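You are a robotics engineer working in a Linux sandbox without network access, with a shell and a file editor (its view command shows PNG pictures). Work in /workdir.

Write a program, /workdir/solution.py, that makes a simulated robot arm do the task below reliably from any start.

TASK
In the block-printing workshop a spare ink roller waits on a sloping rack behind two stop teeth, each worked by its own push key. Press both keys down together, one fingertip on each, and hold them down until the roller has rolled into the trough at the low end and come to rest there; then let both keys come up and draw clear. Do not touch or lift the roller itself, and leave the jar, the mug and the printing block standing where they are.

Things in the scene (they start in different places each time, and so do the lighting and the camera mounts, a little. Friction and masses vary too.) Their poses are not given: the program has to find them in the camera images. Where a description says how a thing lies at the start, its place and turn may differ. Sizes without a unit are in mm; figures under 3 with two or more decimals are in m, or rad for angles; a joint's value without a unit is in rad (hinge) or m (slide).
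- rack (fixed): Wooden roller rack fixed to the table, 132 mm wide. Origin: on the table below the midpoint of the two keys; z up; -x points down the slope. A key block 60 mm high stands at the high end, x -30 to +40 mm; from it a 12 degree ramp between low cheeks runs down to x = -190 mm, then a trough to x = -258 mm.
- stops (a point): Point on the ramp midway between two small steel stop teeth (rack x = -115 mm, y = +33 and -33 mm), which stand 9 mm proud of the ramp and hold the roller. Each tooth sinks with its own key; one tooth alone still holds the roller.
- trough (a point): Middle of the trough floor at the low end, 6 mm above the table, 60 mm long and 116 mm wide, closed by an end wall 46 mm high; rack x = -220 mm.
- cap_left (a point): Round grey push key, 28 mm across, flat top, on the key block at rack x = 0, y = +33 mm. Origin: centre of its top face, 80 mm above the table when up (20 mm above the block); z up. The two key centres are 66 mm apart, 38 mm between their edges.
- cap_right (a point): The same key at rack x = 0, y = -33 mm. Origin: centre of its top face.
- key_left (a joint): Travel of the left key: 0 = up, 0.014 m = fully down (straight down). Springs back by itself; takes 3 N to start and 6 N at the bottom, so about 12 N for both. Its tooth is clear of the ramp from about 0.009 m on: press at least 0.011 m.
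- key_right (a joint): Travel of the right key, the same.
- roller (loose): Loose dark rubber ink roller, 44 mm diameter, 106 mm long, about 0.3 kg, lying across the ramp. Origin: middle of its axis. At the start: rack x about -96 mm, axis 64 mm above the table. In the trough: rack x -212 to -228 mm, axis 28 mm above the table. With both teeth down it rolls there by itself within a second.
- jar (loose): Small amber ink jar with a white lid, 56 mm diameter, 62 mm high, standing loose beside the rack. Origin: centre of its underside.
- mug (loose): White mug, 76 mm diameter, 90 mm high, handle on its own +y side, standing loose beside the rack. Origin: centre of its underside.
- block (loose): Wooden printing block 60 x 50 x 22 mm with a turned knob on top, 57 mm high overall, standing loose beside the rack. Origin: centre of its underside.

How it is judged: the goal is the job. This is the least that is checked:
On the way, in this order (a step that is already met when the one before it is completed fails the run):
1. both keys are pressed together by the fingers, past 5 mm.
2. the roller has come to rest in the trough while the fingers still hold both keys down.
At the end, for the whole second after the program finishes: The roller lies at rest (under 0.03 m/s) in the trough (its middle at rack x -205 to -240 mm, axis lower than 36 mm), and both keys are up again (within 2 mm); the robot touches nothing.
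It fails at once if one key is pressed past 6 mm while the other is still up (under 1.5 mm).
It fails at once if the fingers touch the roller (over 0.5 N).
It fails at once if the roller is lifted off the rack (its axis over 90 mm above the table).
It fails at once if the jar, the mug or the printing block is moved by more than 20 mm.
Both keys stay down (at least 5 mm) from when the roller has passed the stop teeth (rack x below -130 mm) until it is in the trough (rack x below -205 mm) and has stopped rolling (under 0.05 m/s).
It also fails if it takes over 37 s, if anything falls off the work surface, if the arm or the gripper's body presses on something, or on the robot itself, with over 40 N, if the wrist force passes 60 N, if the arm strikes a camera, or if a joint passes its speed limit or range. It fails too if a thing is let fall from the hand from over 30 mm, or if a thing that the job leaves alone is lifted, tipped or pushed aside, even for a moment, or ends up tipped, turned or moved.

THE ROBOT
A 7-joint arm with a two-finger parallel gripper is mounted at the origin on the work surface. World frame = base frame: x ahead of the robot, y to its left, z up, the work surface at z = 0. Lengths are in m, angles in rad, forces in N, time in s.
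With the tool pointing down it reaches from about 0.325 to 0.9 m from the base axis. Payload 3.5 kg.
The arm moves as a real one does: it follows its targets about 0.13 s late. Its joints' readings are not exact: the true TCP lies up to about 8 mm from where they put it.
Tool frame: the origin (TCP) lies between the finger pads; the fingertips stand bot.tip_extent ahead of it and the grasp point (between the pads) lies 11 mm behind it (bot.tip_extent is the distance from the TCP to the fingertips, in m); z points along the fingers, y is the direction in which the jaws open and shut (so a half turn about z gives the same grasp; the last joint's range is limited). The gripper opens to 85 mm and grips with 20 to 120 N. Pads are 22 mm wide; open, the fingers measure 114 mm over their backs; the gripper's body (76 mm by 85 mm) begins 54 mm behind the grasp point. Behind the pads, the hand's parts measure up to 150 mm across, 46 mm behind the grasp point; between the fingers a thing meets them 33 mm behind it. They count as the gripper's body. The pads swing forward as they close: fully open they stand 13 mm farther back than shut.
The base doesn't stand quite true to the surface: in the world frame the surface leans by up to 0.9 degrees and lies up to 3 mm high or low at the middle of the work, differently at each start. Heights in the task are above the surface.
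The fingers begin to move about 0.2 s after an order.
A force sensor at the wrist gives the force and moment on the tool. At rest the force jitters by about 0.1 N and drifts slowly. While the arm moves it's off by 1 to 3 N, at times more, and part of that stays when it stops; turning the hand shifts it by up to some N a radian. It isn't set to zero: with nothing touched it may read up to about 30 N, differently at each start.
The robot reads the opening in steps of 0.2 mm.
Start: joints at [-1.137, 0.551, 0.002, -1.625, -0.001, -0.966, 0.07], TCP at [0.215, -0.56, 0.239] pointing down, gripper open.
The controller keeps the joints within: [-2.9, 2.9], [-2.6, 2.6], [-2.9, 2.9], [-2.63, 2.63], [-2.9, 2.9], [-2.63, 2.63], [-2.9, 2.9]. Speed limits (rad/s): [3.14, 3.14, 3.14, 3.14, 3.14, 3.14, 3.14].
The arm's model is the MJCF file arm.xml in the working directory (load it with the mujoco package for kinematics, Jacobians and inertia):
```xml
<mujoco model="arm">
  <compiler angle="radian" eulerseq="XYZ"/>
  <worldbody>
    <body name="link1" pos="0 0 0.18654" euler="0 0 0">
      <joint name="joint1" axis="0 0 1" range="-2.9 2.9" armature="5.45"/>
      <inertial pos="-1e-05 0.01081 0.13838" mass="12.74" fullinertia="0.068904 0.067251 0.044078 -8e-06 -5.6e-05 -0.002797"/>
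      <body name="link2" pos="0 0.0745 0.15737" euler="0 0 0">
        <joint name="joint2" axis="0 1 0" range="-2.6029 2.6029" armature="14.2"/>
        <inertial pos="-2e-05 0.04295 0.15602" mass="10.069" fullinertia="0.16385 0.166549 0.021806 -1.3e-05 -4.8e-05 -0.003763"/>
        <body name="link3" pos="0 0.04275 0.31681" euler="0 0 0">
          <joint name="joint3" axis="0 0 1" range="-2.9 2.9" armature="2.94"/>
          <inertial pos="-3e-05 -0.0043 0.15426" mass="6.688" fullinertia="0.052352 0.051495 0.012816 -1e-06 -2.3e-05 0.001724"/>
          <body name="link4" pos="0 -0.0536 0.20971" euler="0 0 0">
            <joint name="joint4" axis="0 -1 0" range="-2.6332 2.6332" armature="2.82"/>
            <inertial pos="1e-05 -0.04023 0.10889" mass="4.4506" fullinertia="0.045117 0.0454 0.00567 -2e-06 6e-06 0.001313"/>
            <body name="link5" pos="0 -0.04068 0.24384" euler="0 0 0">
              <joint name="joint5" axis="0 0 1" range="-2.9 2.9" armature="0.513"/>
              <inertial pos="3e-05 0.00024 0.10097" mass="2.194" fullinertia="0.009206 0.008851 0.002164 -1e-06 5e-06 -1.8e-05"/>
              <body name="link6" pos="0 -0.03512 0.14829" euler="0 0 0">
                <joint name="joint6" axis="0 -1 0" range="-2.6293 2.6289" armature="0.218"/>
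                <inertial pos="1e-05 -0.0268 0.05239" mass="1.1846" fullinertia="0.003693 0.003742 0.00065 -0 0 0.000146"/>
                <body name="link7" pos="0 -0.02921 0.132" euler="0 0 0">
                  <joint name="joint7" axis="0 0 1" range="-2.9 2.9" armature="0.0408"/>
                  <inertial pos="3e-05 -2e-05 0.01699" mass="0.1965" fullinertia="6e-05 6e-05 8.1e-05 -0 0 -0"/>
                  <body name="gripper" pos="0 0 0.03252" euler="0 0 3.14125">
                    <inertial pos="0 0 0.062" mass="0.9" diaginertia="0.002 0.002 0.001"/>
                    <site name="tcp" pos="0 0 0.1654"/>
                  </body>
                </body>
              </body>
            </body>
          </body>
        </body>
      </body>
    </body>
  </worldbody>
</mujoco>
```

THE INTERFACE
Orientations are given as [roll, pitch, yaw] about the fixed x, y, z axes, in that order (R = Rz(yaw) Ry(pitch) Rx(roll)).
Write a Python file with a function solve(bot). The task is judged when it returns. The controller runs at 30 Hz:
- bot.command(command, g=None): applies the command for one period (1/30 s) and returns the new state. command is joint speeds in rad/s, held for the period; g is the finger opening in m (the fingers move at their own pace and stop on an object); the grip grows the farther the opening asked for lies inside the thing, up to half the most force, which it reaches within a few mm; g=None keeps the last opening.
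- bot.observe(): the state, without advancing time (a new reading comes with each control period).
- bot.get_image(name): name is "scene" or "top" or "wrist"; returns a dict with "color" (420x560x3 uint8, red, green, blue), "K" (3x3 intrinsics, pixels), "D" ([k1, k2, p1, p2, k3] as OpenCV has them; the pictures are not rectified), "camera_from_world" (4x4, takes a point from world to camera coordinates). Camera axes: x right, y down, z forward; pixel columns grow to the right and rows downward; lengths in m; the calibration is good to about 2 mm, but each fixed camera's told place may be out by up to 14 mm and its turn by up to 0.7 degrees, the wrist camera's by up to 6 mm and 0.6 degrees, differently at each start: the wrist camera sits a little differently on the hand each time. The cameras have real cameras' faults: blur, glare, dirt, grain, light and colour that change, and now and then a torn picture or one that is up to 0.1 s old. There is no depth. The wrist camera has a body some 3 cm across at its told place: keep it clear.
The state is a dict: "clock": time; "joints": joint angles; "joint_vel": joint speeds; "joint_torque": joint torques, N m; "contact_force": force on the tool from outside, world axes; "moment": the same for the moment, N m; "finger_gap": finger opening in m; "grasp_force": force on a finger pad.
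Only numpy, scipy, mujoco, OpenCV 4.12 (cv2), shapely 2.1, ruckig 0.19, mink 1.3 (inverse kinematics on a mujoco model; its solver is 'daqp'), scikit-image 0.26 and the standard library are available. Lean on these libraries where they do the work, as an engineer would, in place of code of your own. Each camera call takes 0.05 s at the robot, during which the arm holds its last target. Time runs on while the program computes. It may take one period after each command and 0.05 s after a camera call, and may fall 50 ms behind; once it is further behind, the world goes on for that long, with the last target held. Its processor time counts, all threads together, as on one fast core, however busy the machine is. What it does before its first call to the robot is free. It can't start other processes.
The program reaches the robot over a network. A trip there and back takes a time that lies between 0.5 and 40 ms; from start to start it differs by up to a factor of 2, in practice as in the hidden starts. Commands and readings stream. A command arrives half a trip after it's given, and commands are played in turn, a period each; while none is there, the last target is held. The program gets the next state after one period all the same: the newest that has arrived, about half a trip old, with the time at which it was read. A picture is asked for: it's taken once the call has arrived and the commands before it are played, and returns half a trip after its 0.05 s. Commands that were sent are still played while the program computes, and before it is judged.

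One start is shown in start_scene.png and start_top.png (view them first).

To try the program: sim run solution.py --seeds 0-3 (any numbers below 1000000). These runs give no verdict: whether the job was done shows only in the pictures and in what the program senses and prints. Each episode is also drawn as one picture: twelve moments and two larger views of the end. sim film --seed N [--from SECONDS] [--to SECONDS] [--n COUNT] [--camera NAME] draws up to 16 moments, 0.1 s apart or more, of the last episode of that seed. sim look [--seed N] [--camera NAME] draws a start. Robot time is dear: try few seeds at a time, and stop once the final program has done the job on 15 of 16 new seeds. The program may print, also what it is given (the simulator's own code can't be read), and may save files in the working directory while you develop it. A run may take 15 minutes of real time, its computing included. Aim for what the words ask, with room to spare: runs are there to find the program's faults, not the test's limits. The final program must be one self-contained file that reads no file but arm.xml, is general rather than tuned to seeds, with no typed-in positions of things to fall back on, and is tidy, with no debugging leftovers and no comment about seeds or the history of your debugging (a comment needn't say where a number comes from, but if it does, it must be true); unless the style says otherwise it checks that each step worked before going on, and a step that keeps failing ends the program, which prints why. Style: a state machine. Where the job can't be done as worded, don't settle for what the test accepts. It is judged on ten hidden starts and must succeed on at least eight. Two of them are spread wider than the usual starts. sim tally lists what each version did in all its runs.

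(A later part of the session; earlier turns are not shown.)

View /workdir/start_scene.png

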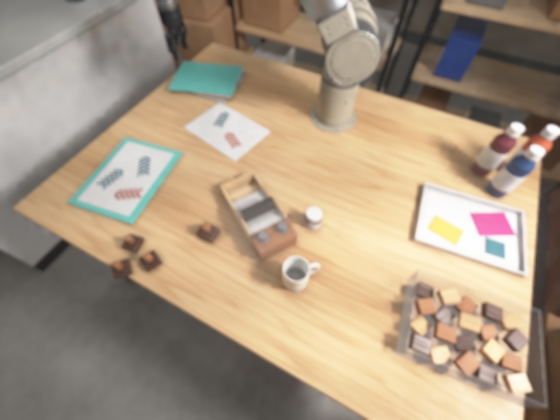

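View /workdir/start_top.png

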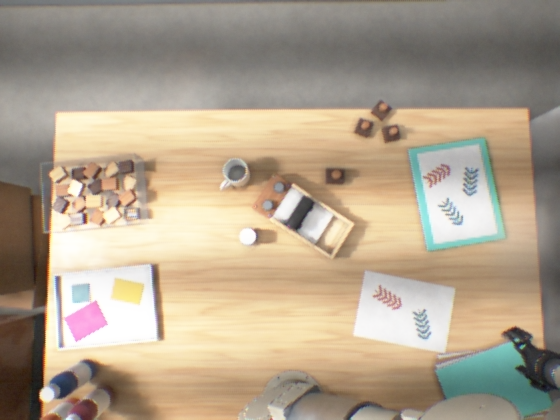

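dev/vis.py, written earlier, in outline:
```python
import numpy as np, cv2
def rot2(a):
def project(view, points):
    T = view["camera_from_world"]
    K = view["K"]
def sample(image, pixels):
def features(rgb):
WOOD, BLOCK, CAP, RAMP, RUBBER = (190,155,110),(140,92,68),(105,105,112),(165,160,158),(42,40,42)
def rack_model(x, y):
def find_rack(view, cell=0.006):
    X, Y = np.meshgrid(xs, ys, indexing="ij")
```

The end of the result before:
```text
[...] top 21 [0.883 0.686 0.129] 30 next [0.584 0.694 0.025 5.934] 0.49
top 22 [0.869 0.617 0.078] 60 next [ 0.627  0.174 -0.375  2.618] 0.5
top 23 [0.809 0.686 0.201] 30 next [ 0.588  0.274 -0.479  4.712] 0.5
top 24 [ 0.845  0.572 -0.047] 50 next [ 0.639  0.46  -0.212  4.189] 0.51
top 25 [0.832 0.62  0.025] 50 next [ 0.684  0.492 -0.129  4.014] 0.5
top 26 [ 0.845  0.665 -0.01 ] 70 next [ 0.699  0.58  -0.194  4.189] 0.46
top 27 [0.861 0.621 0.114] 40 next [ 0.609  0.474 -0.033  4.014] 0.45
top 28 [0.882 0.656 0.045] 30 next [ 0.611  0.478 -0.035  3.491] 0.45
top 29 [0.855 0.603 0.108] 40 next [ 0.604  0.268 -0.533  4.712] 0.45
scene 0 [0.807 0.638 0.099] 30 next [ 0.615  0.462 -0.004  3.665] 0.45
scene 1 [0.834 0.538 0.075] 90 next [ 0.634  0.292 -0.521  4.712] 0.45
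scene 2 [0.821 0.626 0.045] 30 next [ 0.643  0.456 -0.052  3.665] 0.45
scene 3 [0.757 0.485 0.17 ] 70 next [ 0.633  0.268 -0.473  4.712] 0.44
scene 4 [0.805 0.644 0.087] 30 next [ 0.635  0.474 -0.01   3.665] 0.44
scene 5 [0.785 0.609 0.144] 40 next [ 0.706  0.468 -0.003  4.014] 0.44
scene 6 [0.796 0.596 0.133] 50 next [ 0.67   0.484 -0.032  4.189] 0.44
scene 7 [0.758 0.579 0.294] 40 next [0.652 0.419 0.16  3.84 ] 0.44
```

```bash
cd /workdir; cat > dev/arm.py <<'E'
import mink, mujoco, ruckig
DT = 1 / 30
JOINT_LIMIT = np.array([2.9, 2.6, 2.9, 2.63, 2.9, 2.63, 2.9])
def tool_down(yaw):
    c, s = np.cos(yaw), np.sin(yaw)
    return np.array([[c, s, 0], [s, -c, 0], [0, 0, -1.0]])
class Arm:
    def __init__(self, bot):
        self.bot = bot
        self.model = mujoco.MjModel.from_xml_path("arm.xml")
        self.config = mink.Configuration(self.model)
        self.task = mink.FrameTask("tcp", "site", 1.0, 0.5, lm_damping=1e-3)
        self.state = bot.observe()
        self.target = np.array(self.state["joints"])
    def pose(self, q):
        self.config.update(q)
        return self.config.get_transform_frame_to_world("tcp", "site").as_matrix()
    def ik(self, position, yaw, seed):
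        self.task.set_target(mink.SE3.from_rotation_and_translation(mink.SO3.from_matrix(tool_down(yaw)), np.asarray(position, float)))
        self.config.update(seed)
        for _ in range(50):
            if np.linalg.norm(self.task.compute_error(self.config)) < 2e-5:
                return self.config.q.copy()
            self.config.integrate_inplace(mink.solve_ik(self.config, [self.task], 1.0, "daqp", 1e-6), 1.0)
        raise RuntimeError
    def step(self, q=None, gap=None):
        speed = np.zeros(7) if q is None else np.clip((q - self.target) / DT, -2.2, 2.2)
        self.target = self.target + speed * DT
        self.state = self.bot.command(speed, gap)
    def wait(self, seconds, gap=None):
        for _ in range(round(seconds / DT)): self.step(gap=gap)
    def move(self, position, yaw):
        seed = self.target.copy()
        seed[0] = np.arctan2(position[1], position[0])
        seed[6] = np.clip((seed[0] - yaw + np.pi) % (2 * np.pi) - np.pi,-2.8,2.8)
        goal = self.ik(position, yaw, seed)
        inp = ruckig.InputParameter(7)
        inp.current_position, inp.target_position = self.target, goal
        inp.max_velocity = [1.0] * 6 + [2.0]; inp.max_acceleration = [2.0] * 6 + [5.0]; inp.max_jerk = [10.0] * 6 + [30.0]
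        inp.synchronization = ruckig.Synchronization.Phase
        traj = ruckig.Trajectory(7)
        ruckig.Ruckig(7).calculate(inp, traj)
        for t in np.arange(DT, traj.duration + DT, DT):
            self.step(np.array(traj.at_time(min(t, traj.duration))[0]))
E
cat > dev/b1.py <<'E'
import pickle,time
def solve(bot):
    np.set_printoptions(precision=4,suppress=True)
    arm=Arm(bot)
    top=bot.get_image('top');sc=bot.get_image('scene')
    s,x,y,yaw=find_rack(top)[0]
    print(s,x,y,yaw,bot.observe()['clock'])
    L=[('top',top,arm.state),('scene',sc,arm.state)]
    arm.wait(.1,0.059)
    for z,a in((.26,yaw),(.15,yaw),(.15,yaw+np.pi/2),(.15,yaw+np.pi),(.135,yaw+np.pi)):
        arm.move([x,y,z],a)
        e=[]
        for i in range(5):
            arm.wait(.1);e.append(1000*np.linalg.norm(arm.pose(arm.state['joints'])[:3,3]-[x,y,z]))
        print(arm.state['clock'],arm.target,np.array(e),arm.state['finger_gap'],arm.state['contact_force'])
        for n in('wrist','top','scene'):L.append((n,bot.get_image(n),arm.state))
    pickle.dump(L,open('data/b1_%d.pkl'%round(x*1000),'wb'))
E
cat dev/vis.py dev/arm.py dev/b1.py > dev/run.py; sim run dev/run.py --seeds 0-2; ls data
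```

```text
seed 0: ran (12.93 s, 0.5 s of it while the program computed)
  peaks (forces smoothed over 0.04 s; joint_speed as a share of its limit): {'wrist_N': 1.64, 'joint_speed': 0.64}
  printed:
    0.7558563 0.6704264956656644 0.0932801956224986 0.3490658503988659 0.6
    3.2333 [ 0.1651  0.6441  0.0595 -1.381  -0.0398 -1.1177 -0.1186] [3.4014 3.3893 3.6651 3.621  3.7708] 0.058960000000000005 [ 1.8073  4.435  -9.4139]
    4.7917 [ 0.1803  0.7623  0.0327 -1.4762 -0.0288 -0.9036 -0.1269] [4.3824 4.5415 4.4888 4.2868 4.2465] 0.058960000000000005 [ 1.5256  4.6056 -9.1297]
    6.8083 [ 0.1872  0.7653  0.021  -1.4718 -0.0185 -0.9046 -1.7058] [3.68   3.8542 3.8165 3.818  3.8252] 0.058960000000000005 [ 2.554   3.52   -8.9306]
    10.3583 [ 0.276   0.8113 -0.1384 -1.4139  0.1255 -0.9251  2.8975] [3.6117 3.6452 3.664  3.6671 3.6825] 0.058960000000000005 [ 3.6646  4.0592 -8.7436]
    11.4833 [ 0.2739  0.8281 -0.1344 -1.4239  0.1265 -0.898   2.8965] [3.0692 3.5004 3.5962 3.7545 3.8752] 0.058960000000000005 [ 3.4633  4.253  -9.2445]
seed 1: ran (13.12 s, 0.49 s of it while the program computed)
  peaks (forces smoothed over 0.04 s; joint_speed as a share of its limit): {'wrist_N': 1.33, 'joint_speed': 0.64}
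  printed:
    0.8366289 0.5509276513656958 0.10934404507833134 1.3962634015954636 0.5917
    3.325 [ 0.2808  0.4733 -0.0161 -1.7035  0.0089 -0.9649 -1.1346] [3.9567 3.9745 3.9669 3.7526 3.7052] 0.058960000000000005 [ 0.3742 -3.8093 -2.1963]
    4.9083 [ 0.2755  0.6133 -0.0086 -1.8091  0.0075 -0.7192 -1.1331] [3.9821 4.3204 4.3417 4.2009 4.1508] 0.058960000000000005 [ 0.3669 -3.8375 -2.3094]
    6.9333 [ 0.2754  0.6133 -0.0085 -1.8091  0.0074 -0.7192 -2.7038] [4.0514 4.004  3.9162 3.8803 3.8629] 0.058960000000000005 [-0.0126 -4.4048 -2.3003]
    10.5167 [ 0.2753  0.6133 -0.0084 -1.8091  0.0074 -0.7192  2.0086] [3.8547 3.8516 3.825  3.7711 3.7985] 0.058960000000000005 [ 0.8436 -5.2796 -2.0427]
    11.6667 [ 0.2753  0.6357 -0.0084 -1.8187  0.0078 -0.6872  2.0082] [3.4065 3.4911 3.7465 3.839  3.8537] 0.058960000000000005 [ 0.678  -5.4845 -2.339 ]
seed 2: ran (12.87 s, 0.5 s of it while the program computed)
  peaks (forces smoothed over 0.04 s; joint_speed as a share of its limit): {'wrist_N': 1.63, 'joint_speed': 0.64}
  printed:
    0.86544687 0.6683967690125042 0.03250000000000064 0.5235987755982988 0.6
    3.1333 [ 0.0789  0.632   0.054  -1.4046 -0.0356 -1.1059 -0.3849] [3.4082 3.4654 3.7411 3.7046 3.8612] 0.058960000000000005 [-0.1515 -1.9193 -7.7009]
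    4.6917 [ 0.0932  0.7517  0.0292 -1.5001 -0.0256 -0.8902 -0.3926] [4.3946 4.577  4.5232 4.3193 4.28  ] 0.058960000000000005 [ 0.0434 -1.5741 -7.2407]
    6.7083 [ 0.0997  0.7545  0.0183 -1.496  -0.0161 -0.8912 -1.9709] [3.7163 3.9134 3.8649 3.8646 3.8734] 0.058960000000000005 [-0.4049 -2.0835 -7.7997]
    10.2917 [ 0.1042  0.7565  0.0105 -1.4932 -0.0093 -0.8919  2.7361] [3.8689 3.8712 3.876  3.8724 3.8721] 0.058960000000000005 [-0.4825 -2.1396 -7.9704]
    11.4083 [ 0.1078  0.7763  0.0045 -1.5004 -0.0041 -0.8649  2.732 ] [3.1055 3.4944 3.7033 3.8535 3.9599] 0.058960000000000005 [-0.4085 -2.2383 -7.419 ]
seed 0 drawn, picture: /workdir/pics/film_4_0.png
seed 1 drawn, picture: /workdir/pics/film_4_1.png
seed 2 drawn, picture: /workdir/pics/film_4_2.png
3 run
b1_551.pkl
b1_668.pkl
b1_670.pkl
p0.pkl
scene
top
```

```bash
cd /workdir; python3 -c "
import cv2,numpy as np,pickle,glob
rows=[];r2=[]
for f in sorted(glob.glob('data/b1_*')):
    L=pickle.load(open(f,'rb'))
    w=[v['color'] for n,v,s in L if n=='wrist']
    rows.append(np.hstack([w[0],w[1],w[3],w[4]]))
    z=lambda v:cv2.resize(v['color'][90:300,160:400],None,fx=2,fy=2)
    t=[z(v) for n,v,s in L if n=='top'];c=[z(v) for n,v,s in L if n=='scene']
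    r2.append(np.hstack([t[2],t[5],c[2],c[5]]))
cv2.imwrite('m.png',np.vstack(rows)[...,::-1]);cv2.imwrite('m2.png',np.vstack(r2)[...,::-1])"
```

View /workdir/m.png

View /workdir/m2.png

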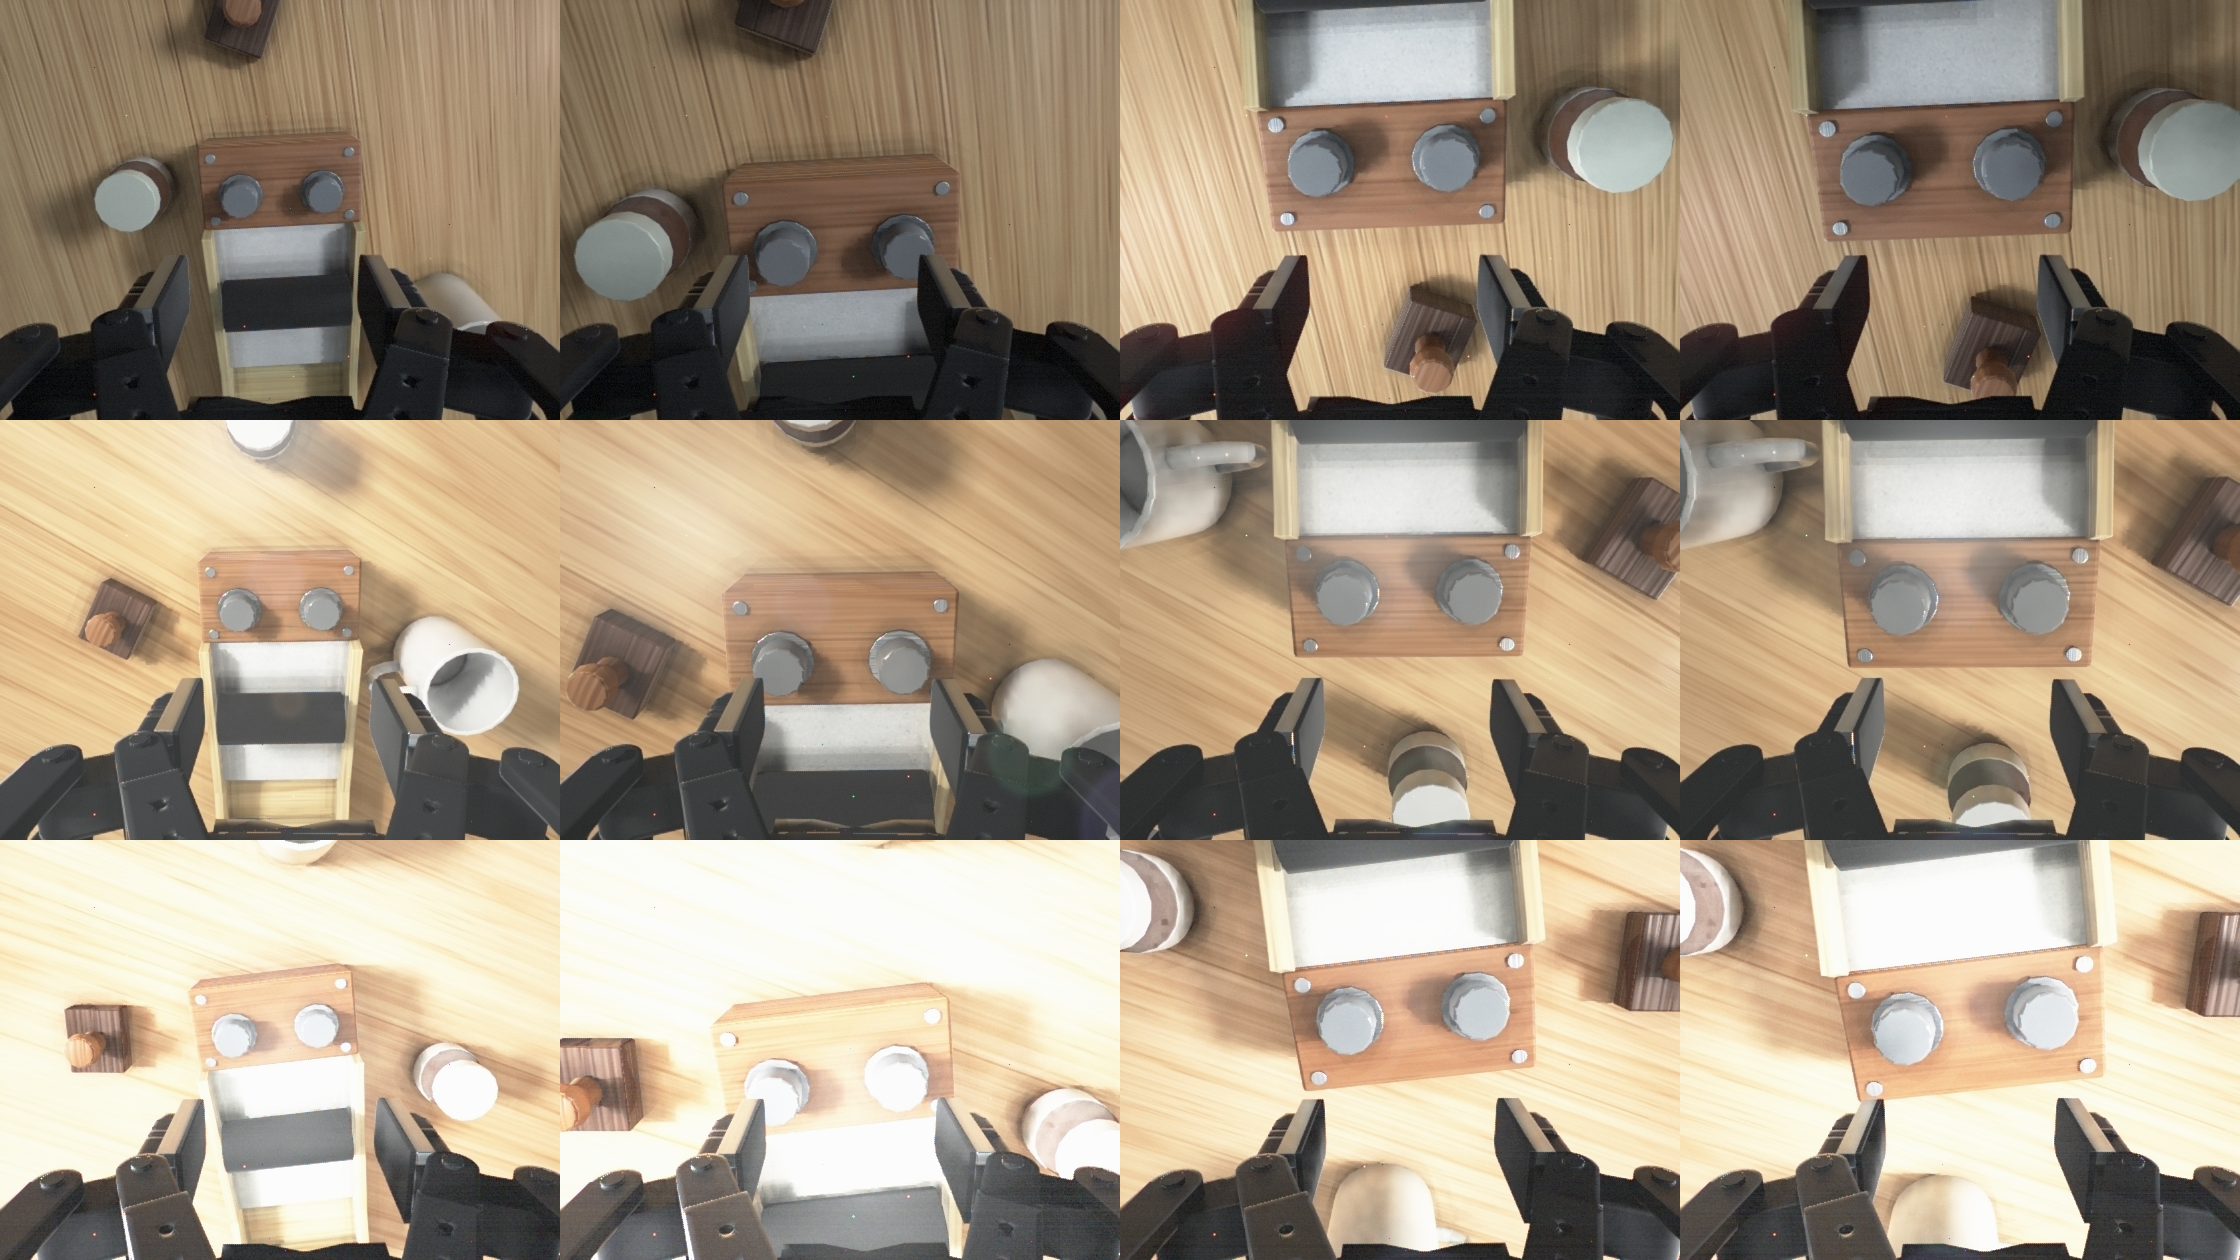

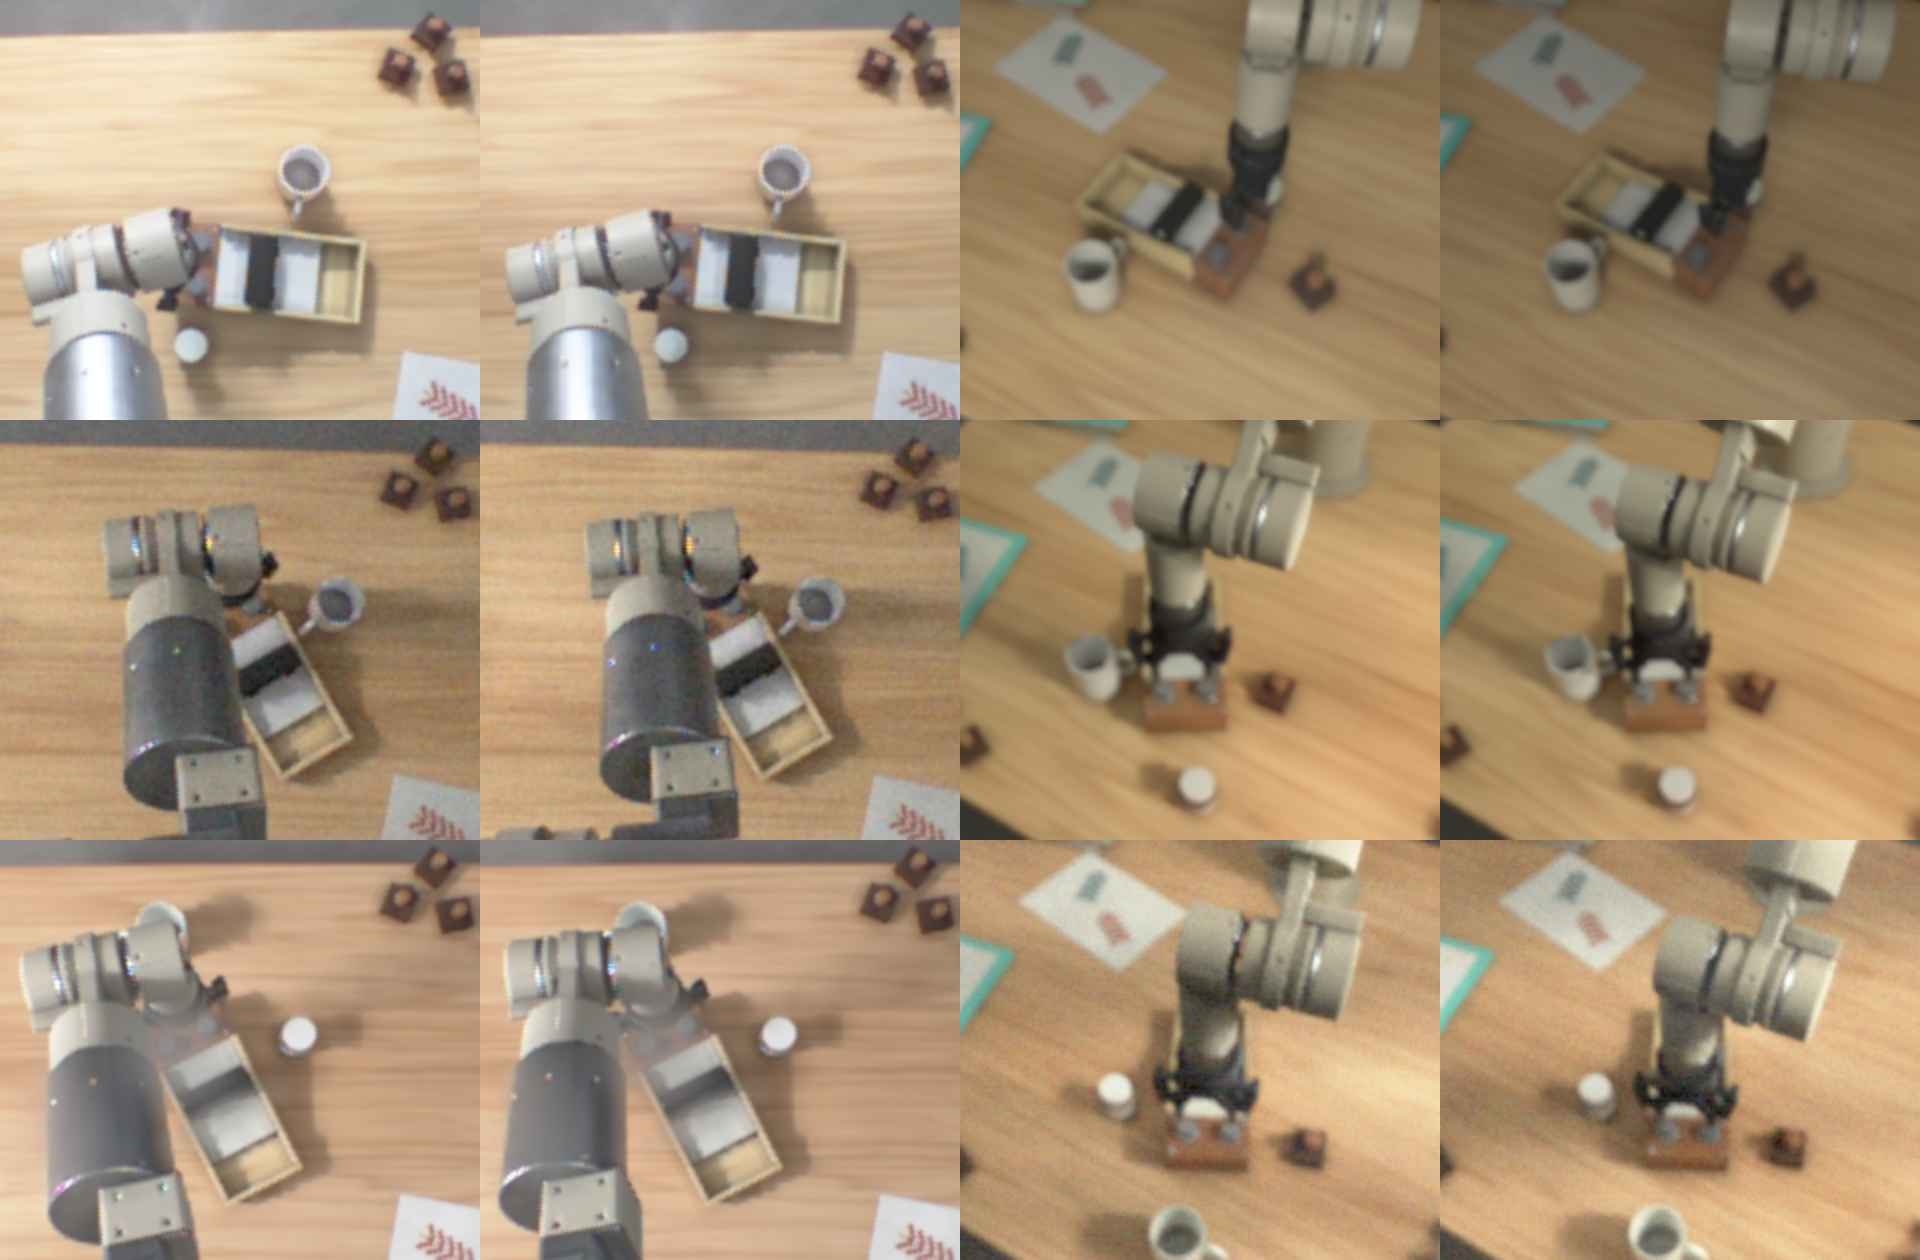

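```bash
cd /workdir; cat > dev/t2.py <<'E'
import sys,pickle,glob;sys.path.insert(0,'dev')
from vis import *
exec(open('dev/arm.py').read())
np.set_printoptions(precision=4,suppress=True)
class B:
    def observe(s):return {'joints':np.zeros(7)}
arm=Arm(B())
ims=[]
for f in sorted(glob.glob('data/b1_*')):
    L=pickle.load(open(f,'rb'))
    for n,v,s in L:
        if n=='wrist':
            C=np.linalg.inv(arm.pose(s['joints']))@np.linalg.inv(v['camera_from_world'])
            print(C[:3,3],C[0,:3],arm.pose(s['joints'])[:3,3],arm.pose(s['joints'])[:3,2],s['moment'])
    print(v['K'],v['D'])
    w=[v['color'] for n,v,s in L if n=='wrist']
    ims.append(np.hstack([cv2.resize(w[k][100:290,140:420],None,fx=3,fy=3,interpolation=cv2.INTER_CUBIC) for k in (1,4)]))
cv2.imwrite('m.png',np.vstack(ims)[...,::-1])
E
python3 dev/t2.py
```

View /workdir/m.png

```text
[ 0.067  -0.0032 -0.1348] [-0.0003 -0.9637 -0.2671] [0.5539 0.1086 0.262 ] [ 0.0057 -0.0004 -1.    ] [-0.0597  0.0114 -0.0304]
[ 0.067  -0.0032 -0.1348] [-0.0003 -0.9637 -0.2671] [0.5546 0.1095 0.152 ] [ 0.0064  0.0003 -1.    ] [-0.0578  0.0116 -0.0314]
[ 0.067  -0.0032 -0.1348] [-0.0003 -0.9637 -0.2671] [0.5544 0.1094 0.1516] [ 0.0058  0.0001 -1.    ] [-0.0397 -0.0318  0.0683]
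[ 0.067  -0.0032 -0.1348] [-0.0003 -0.9637 -0.2671] [0.5544 0.1093 0.1516] [ 0.0057 -0.0001 -1.    ] [-0.0011 -0.0291  0.0486]
[ 0.067  -0.0032 -0.1347] [-0.0003 -0.9637 -0.2671] [0.5545 0.1093 0.1366] [ 0.0057 -0.0003 -1.    ] [ 0.0056 -0.0223  0.0444]
[[294.6222   0.     279.5   ]
 [  0.     294.6222 209.5   ]
 [  0.       0.       1.    ]] [ 0.003  -0.0001  0.      0.      0.    ]
[ 0.0669 -0.0032 -0.1348] [-0.0003 -0.9637 -0.2671] [0.6712 0.0308 0.2621] [ 0.0057 -0.0013 -1.    ] [ 0.1122  0.0466 -0.0169]
[ 0.0669 -0.0032 -0.1348] [-0.0003 -0.9637 -0.2671] [0.6718 0.0315 0.1524] [ 0.0065 -0.0013 -1.    ] [ 0.1105  0.0394 -0.0123]
[ 0.0669 -0.0032 -0.1348] [-0.0003 -0.9637 -0.2671] [0.6716 0.0315 0.1519] [ 0.0059 -0.0013 -1.    ] [-0.0334  0.0995 -0.0234]
[ 0.0669 -0.0032 -0.1348] [-0.0003 -0.9637 -0.2671] [0.6716 0.0315 0.1519] [ 0.0058 -0.0014 -1.    ] [-0.0893 -0.0596  0.0236]
[ 0.0669 -0.0032 -0.1348] [-0.0003 -0.9637 -0.2671] [0.6717 0.0315 0.1369] [ 0.0058 -0.0015 -1.    ] [-0.0888 -0.0577  0.0219]
[[294.6222   0.     279.5   ]
 [  0.     294.6222 209.5   ]
 [  0.       0.       1.    ]] [ 0.003  -0.0001  0.      0.      0.    ]
[ 0.067  -0.0032 -0.1347] [-0.0003 -0.9637 -0.2671] [0.6733 0.0919 0.2621] [ 0.0056 -0.0008 -1.    ] [ 0.0469 -0.0664 -0.0135]
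[ 0.067  -0.0032 -0.1347] [-0.0003 -0.9637 -0.2671] [0.6739 0.0926 0.1524] [ 0.0066 -0.0007 -1.    ] [ 0.0734 -0.0555 -0.0191]
[ 0.067  -0.0032 -0.1347] [-0.0003 -0.9637 -0.2671] [0.6737 0.0926 0.1519] [ 0.0059 -0.0008 -1.    ] [ 0.127  -0.1717 -0.0299]
[ 0.067  -0.0032 -0.1347] [-0.0003 -0.9637 -0.2671] [0.6736 0.0928 0.1518] [ 0.0056 -0.001  -1.    ] [ 0.2185 -0.1158  0.0345]
[ 0.067  -0.0032 -0.1347] [-0.0003 -0.9637 -0.2671] [0.6737 0.0928 0.137 ] [ 0.0058 -0.001  -1.    ] [ 0.225  -0.1092  0.0362]
[[294.6222   0.     279.5   ]
 [  0.     294.6222 209.5   ]
 [  0.       0.       1.    ]] [ 0.003  -0.0001  0.      0.      0.    ]
```

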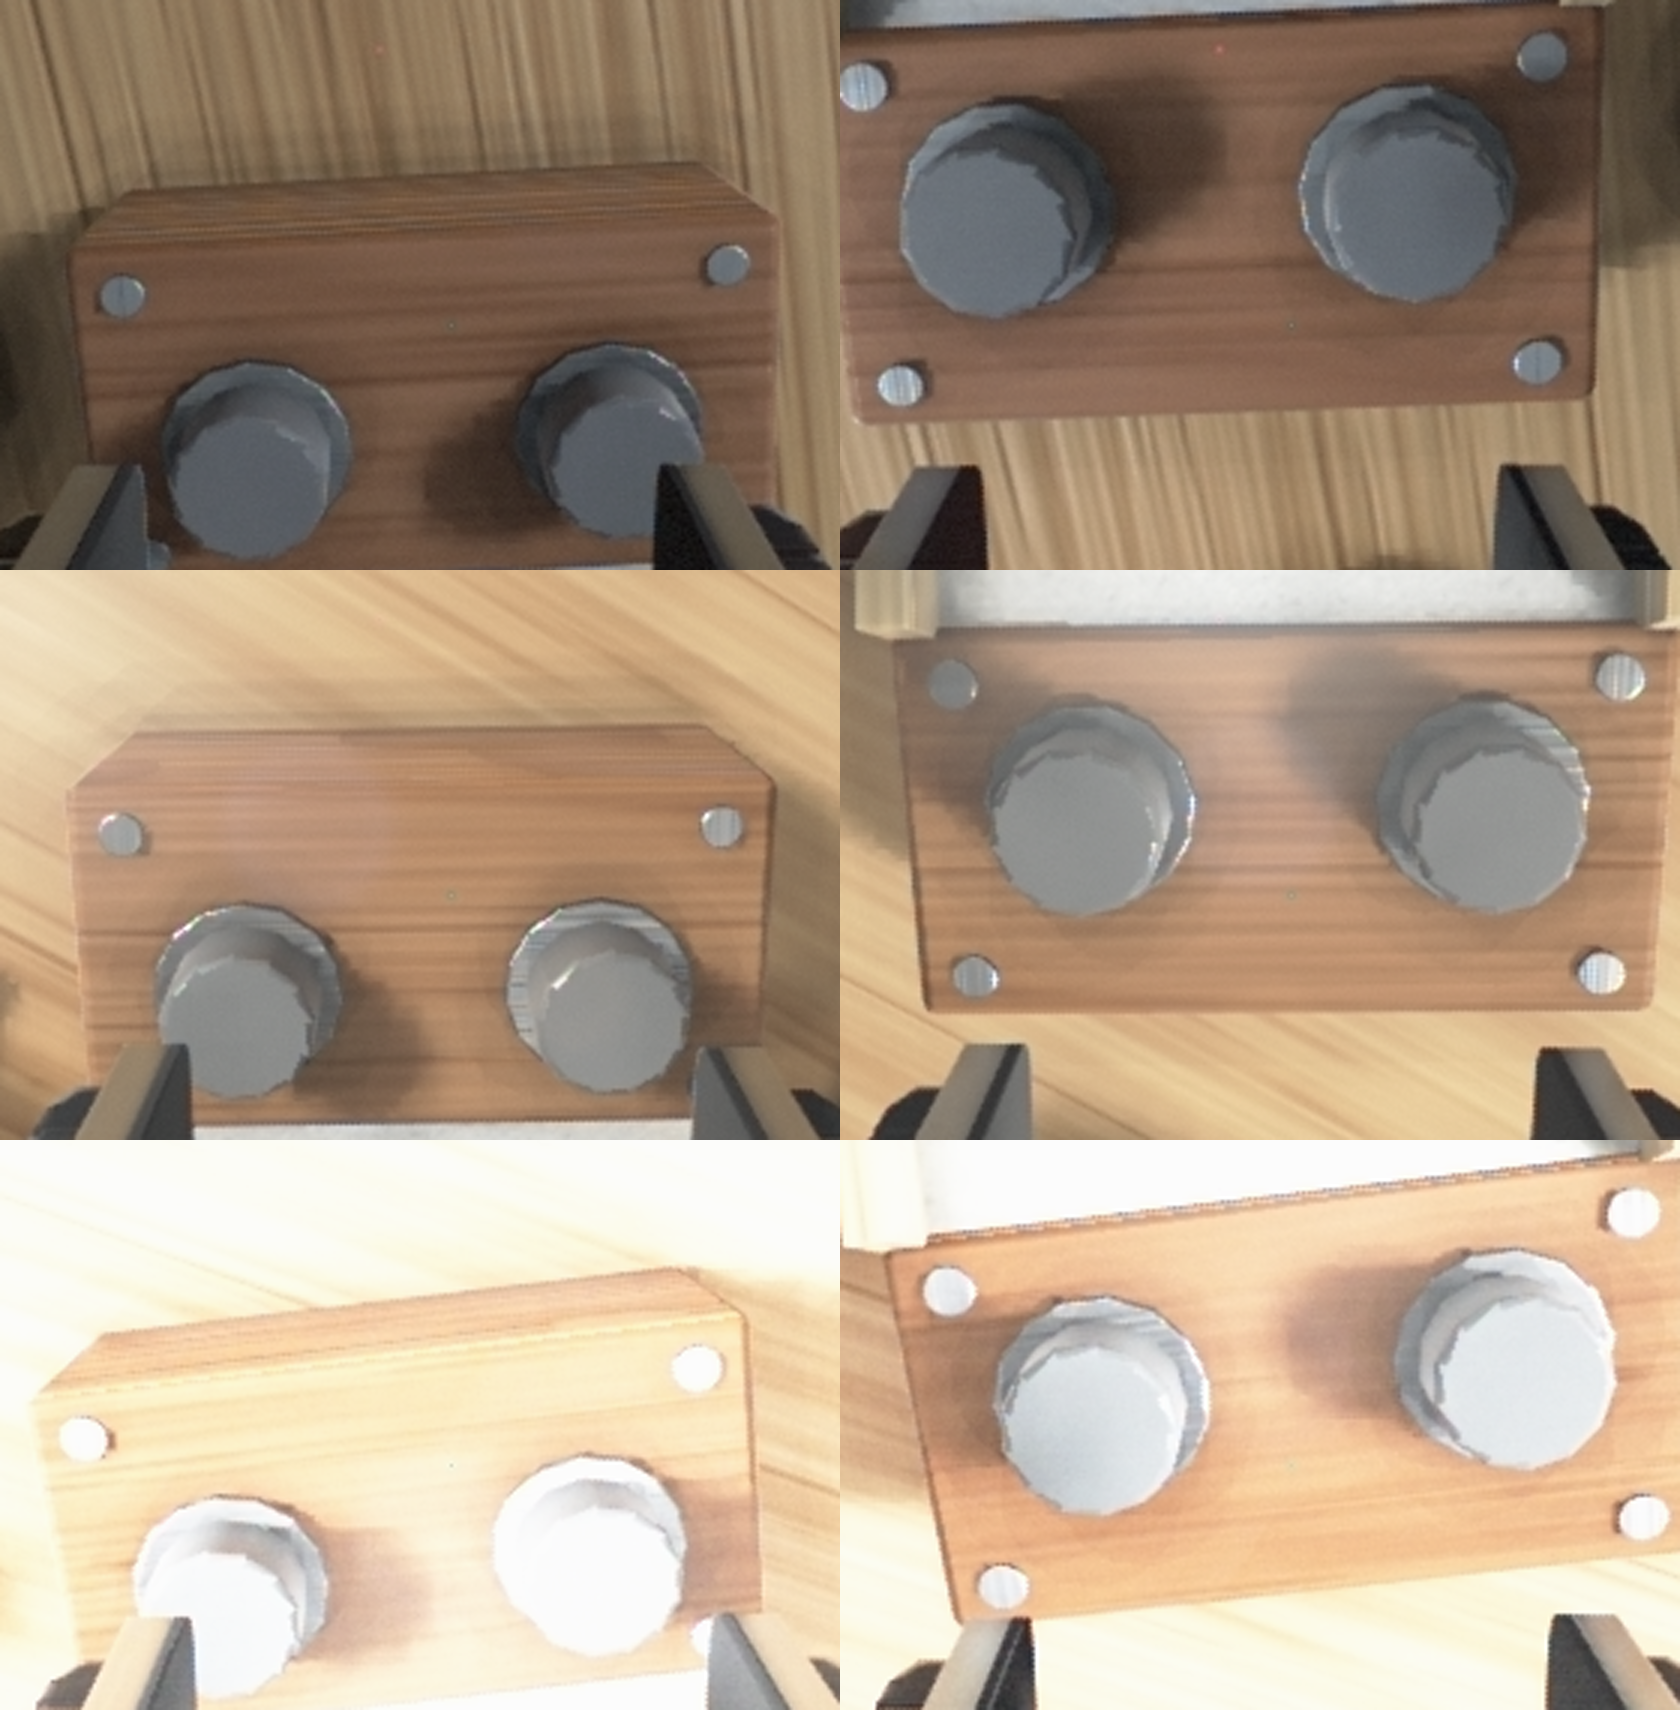

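```bash
cd /workdir; cat > dev/keys.py <<'E'
from scipy.optimize import least_squares
from scipy.spatial.transform import Rotation
from skimage.feature import peak_local_max
KEY_Y,KEY_TOP,CAP_R,COLLAR_R,COLLAR_Z=.033,.08,.014,.017,.062
def plan_view(view, image, centre, z, half, cell):
    u = np.arange(-round(half / cell), round(half / cell) + 1) * cell
    X, Y = np.meshgrid(centre[0] + u, centre[1] + u, indexing="ij")
    return sample(image, project(view, np.stack([X, Y, np.full_like(X, z)], -1)))
def key_points(keys):
    side = KEY_Y * np.array([-np.sin(keys[3]), np.cos(keys[3]), 0])
    return np.array([keys[:3] + side, keys[:3] - side])
def find_caps(view, keys, reach, cell=0.001):
    f = features(cv2.GaussianBlur(view["color"], (0, 0), 1.0))
    warmth = np.ascontiguousarray(f[..., 1])
    eye = np.linalg.inv(view["camera_from_world"])[:3, 3]
    n = round(0.026 / cell)
    u = np.arange(-n, n + 1) * cell
    U = np.stack(np.meshgrid(u, u, indexing="ij"), -1)
    found = []
    for cap in key_points(keys):
        shrink = (eye[2] - cap[2]) / (eye[2] - cap[2] + KEY_TOP - COLLAR_Z)
        collar = (eye[:2] - cap[:2]) * (1 - shrink)
        outside = np.minimum(np.linalg.norm(U, axis=-1) - CAP_R, np.linalg.norm(U - collar, axis=-1) - COLLAR_R * shrink)
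        template = np.clip(outside / (2 * cell) + .5, 0, 1).astype(np.float32)
        mask = (np.abs(outside) < .007).astype(np.float32)
        plan = plan_view(view, warmth, cap, cap[2], reach + n * cell, cell)
        score = np.nan_to_num(cv2.matchTemplate(plan, template, cv2.TM_CCOEFF_NORMED, mask=mask), posinf=0, neginf=0)
        peaks = []
        for i, j in peak_local_max(score, min_distance=3, threshold_abs=.4, num_peaks=5):
            sub = [(a - c) / (2 * (a - 2 * b + c) - 1e-9) for a, b, c in (score[i - 1:i + 2, j], score[i, j - 1:j + 2])]
            peaks.append((score[i, j], cap + np.r_[(np.array([i, j]) + sub - (len(score) - 1) / 2) * cell, 0]))
        found.append(peaks)
    want = np.subtract(*key_points(keys))
    pairs = [(min(sa, sb), np.array([a, b])) for sa, a in found[0] for sb, b in found[1]
             if abs(np.linalg.norm(a - b) - 2 * KEY_Y) < .007 and np.linalg.norm(a - b - want) < .025]
    return max(pairs, key=lambda p: p[0]) if pairs else None
def fit_keys(sights, keys):
    def residual(p):
        fix = np.eye(4); fix[:3, :3] = Rotation.from_rotvec(p[7:]).as_matrix(); fix[:3, 3] = p[4:7]
        r = [(project({**v, "camera_from_world": fix @ v["camera_from_world"]}, key_points(p[:4])) - px).ravel() for v, px in sights]
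        return np.concatenate(r + [[(p[2] - KEY_TOP) / .005], p[4:7] / .003, p[7:] / .005])
    fit = least_squares(residual, np.r_[keys, np.zeros(6)], x_scale=.001, loss="soft_l1",f_scale=2)
    return fit.x, fit.fun
E
cat > dev/t3.py <<'E'
import sys,pickle,glob,time;sys.path.insert(0,'dev')
from vis import *
exec(open('dev/keys.py').read())
np.set_printoptions(precision=2,suppress=True,linewidth=200)
for f in sorted(glob.glob('data/b1_*')):
    L=pickle.load(open(f,'rb'))
    s,x,y,yaw=find_rack(L[0][1])[0];keys=np.array([x,y,.08,yaw]);S=[]
    for n,v,st in L:
        if n=='wrist':
            t=time.time();sc,P=find_caps(v,keys,.05);print(sc,P.mean(0)*1000,np.linalg.norm(P[0]-P[1])*1000,time.time()-t)
            S.append((v,project(v,P)))
    for idx in([0,1,2,3,4],[0,3],[0,2],[1,3],[0]):
        t=time.time();p,r=fit_keys([S[i] for i in idx],keys);print(idx,p*1000,np.abs(r[:-7]).max(),time.time()-t)
E
python3 dev/t3.py
```

```text
0.951026 [550.59  82.19  80.  ] 65.87159913716502 0.016150951385498047
0.87941295 [551.36  83.86  80.  ] 65.02115557931569 0.018895864486694336
0.9324925 [558.08  81.04  80.  ] 65.3529626520946 0.01792144775390625
0.94841576 [560.76  87.13  80.  ] 65.0412615214012 0.019491910934448242
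0.9439184 [560.83  87.24  80.  ] 65.07973219038949 0.01620340347290039
[0, 1, 2, 3, 4] [ 556.17   85.22   77.59 1442.33   -3.5     1.91    1.39   -6.33   -3.7    -0.38] 0.7058271078612961 0.034447669982910156
[0, 3] [ 555.9    84.7    78.34 1442.4    -3.87    2.97    1.37   -2.23   -2.5    -0.02] 0.3648992569968641 0.014959096908569336
[0, 2] [ 555.26   85.13   78.96 1440.99   -3.08    3.36    1.21   -1.56   -2.68   -0.17] 0.3663020360653775 0.01333928108215332
[1, 3] [ 556.11   85.19   77.98 1443.62   -3.86    2.69    1.44   -1.49   -2.13    0.07] 0.20344621149030218 0.016579627990722656
[0] [ 550.57   82.08   79.75 1443.67   -0.     -0.02    0.09    0.02   -0.     -0.  ] 0.03700956511960385 0.00805354118347168
0.9443464 [651.71  19.48  80.  ] 64.90648899029824 0.015010595321655273
0.89213747 [652.69  21.24  80.  ] 64.62411110466299 0.014214515686035156
0.9485627 [657.68  20.97  80.  ] 64.59425660574331 0.014581441879272461
0.88683033 [657.06  25.55  80.  ] 63.796543531748654 0.014418363571166992
0.896352 [657.17  25.57  80.  ] 63.50297594433331 0.01488947868347168
[0, 1, 2, 3, 4] [654.59  23.06  75.31 531.42   0.46   3.5    2.62  -5.01   2.75   0.69] 1.1135362574408703 0.02329087257385254
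[0, 3] [654.43  22.64  75.68 529.4    1.15   3.97   2.6   -2.81   0.81   0.04] 0.4841205935003643 0.012352943420410156
[0, 2] [654.28  22.91  77.04 531.66   1.54   3.7    2.03  -2.48   0.66  -0.08] 0.27315768823044095 0.012219429016113281
[1, 3] [654.5   23.21  76.14 530.74   0.79   3.68   2.37  -2.16   0.34  -0.02] 0.6545364237028082 0.010579347610473633
[0] [650.96  19.    77.85 530.87  -0.    -0.2    0.74   0.19  -0.01  -0.  ] 0.31939561208332634 0.006894111633300781
0.91778404 [650.03  87.6   80.  ] 65.80571978537334 0.010654926300048828
0.81665677 [651.13  87.78  80.  ] 66.04055895400975 0.010180473327636719
0.9115029 [657.31  85.84  80.  ] 66.27806883971509 0.010237693786621094
0.9434202 [658.69  92.09  80.  ] 66.22266751403039 0.01018214225769043
0.946144 [658.74  92.41  80.  ] 66.21934928271362 0.010353803634643555
[0, 1, 2, 3, 4] [654.93  89.97  79.97 457.47   1.07   3.18   0.8   -5.14  -1.15  -0.51] 0.6187298800525127 0.0286557674407959
[0, 3] [654.52  89.91  80.35 459.49   0.51   3.86   0.77  -2.49   0.39   0.03] 0.2671483238181622 0.021338939666748047
[0, 2] [654.75  90.25  80.28 456.38   0.92   4.07   0.83  -2.84   0.03  -0.14] 0.3197639003319068 0.016170740127563477
[1, 3] [654.97  89.95  80.32 458.34   0.63   3.58   0.73  -1.82   0.41   0.02] 0.18841299538692624 0.015592575073242188
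[0] [649.88  87.55  79.62 462.51  -0.    -0.04   0.13   0.03   0.     0.  ] 0.05588841579603354 0.0070497989654541016
```

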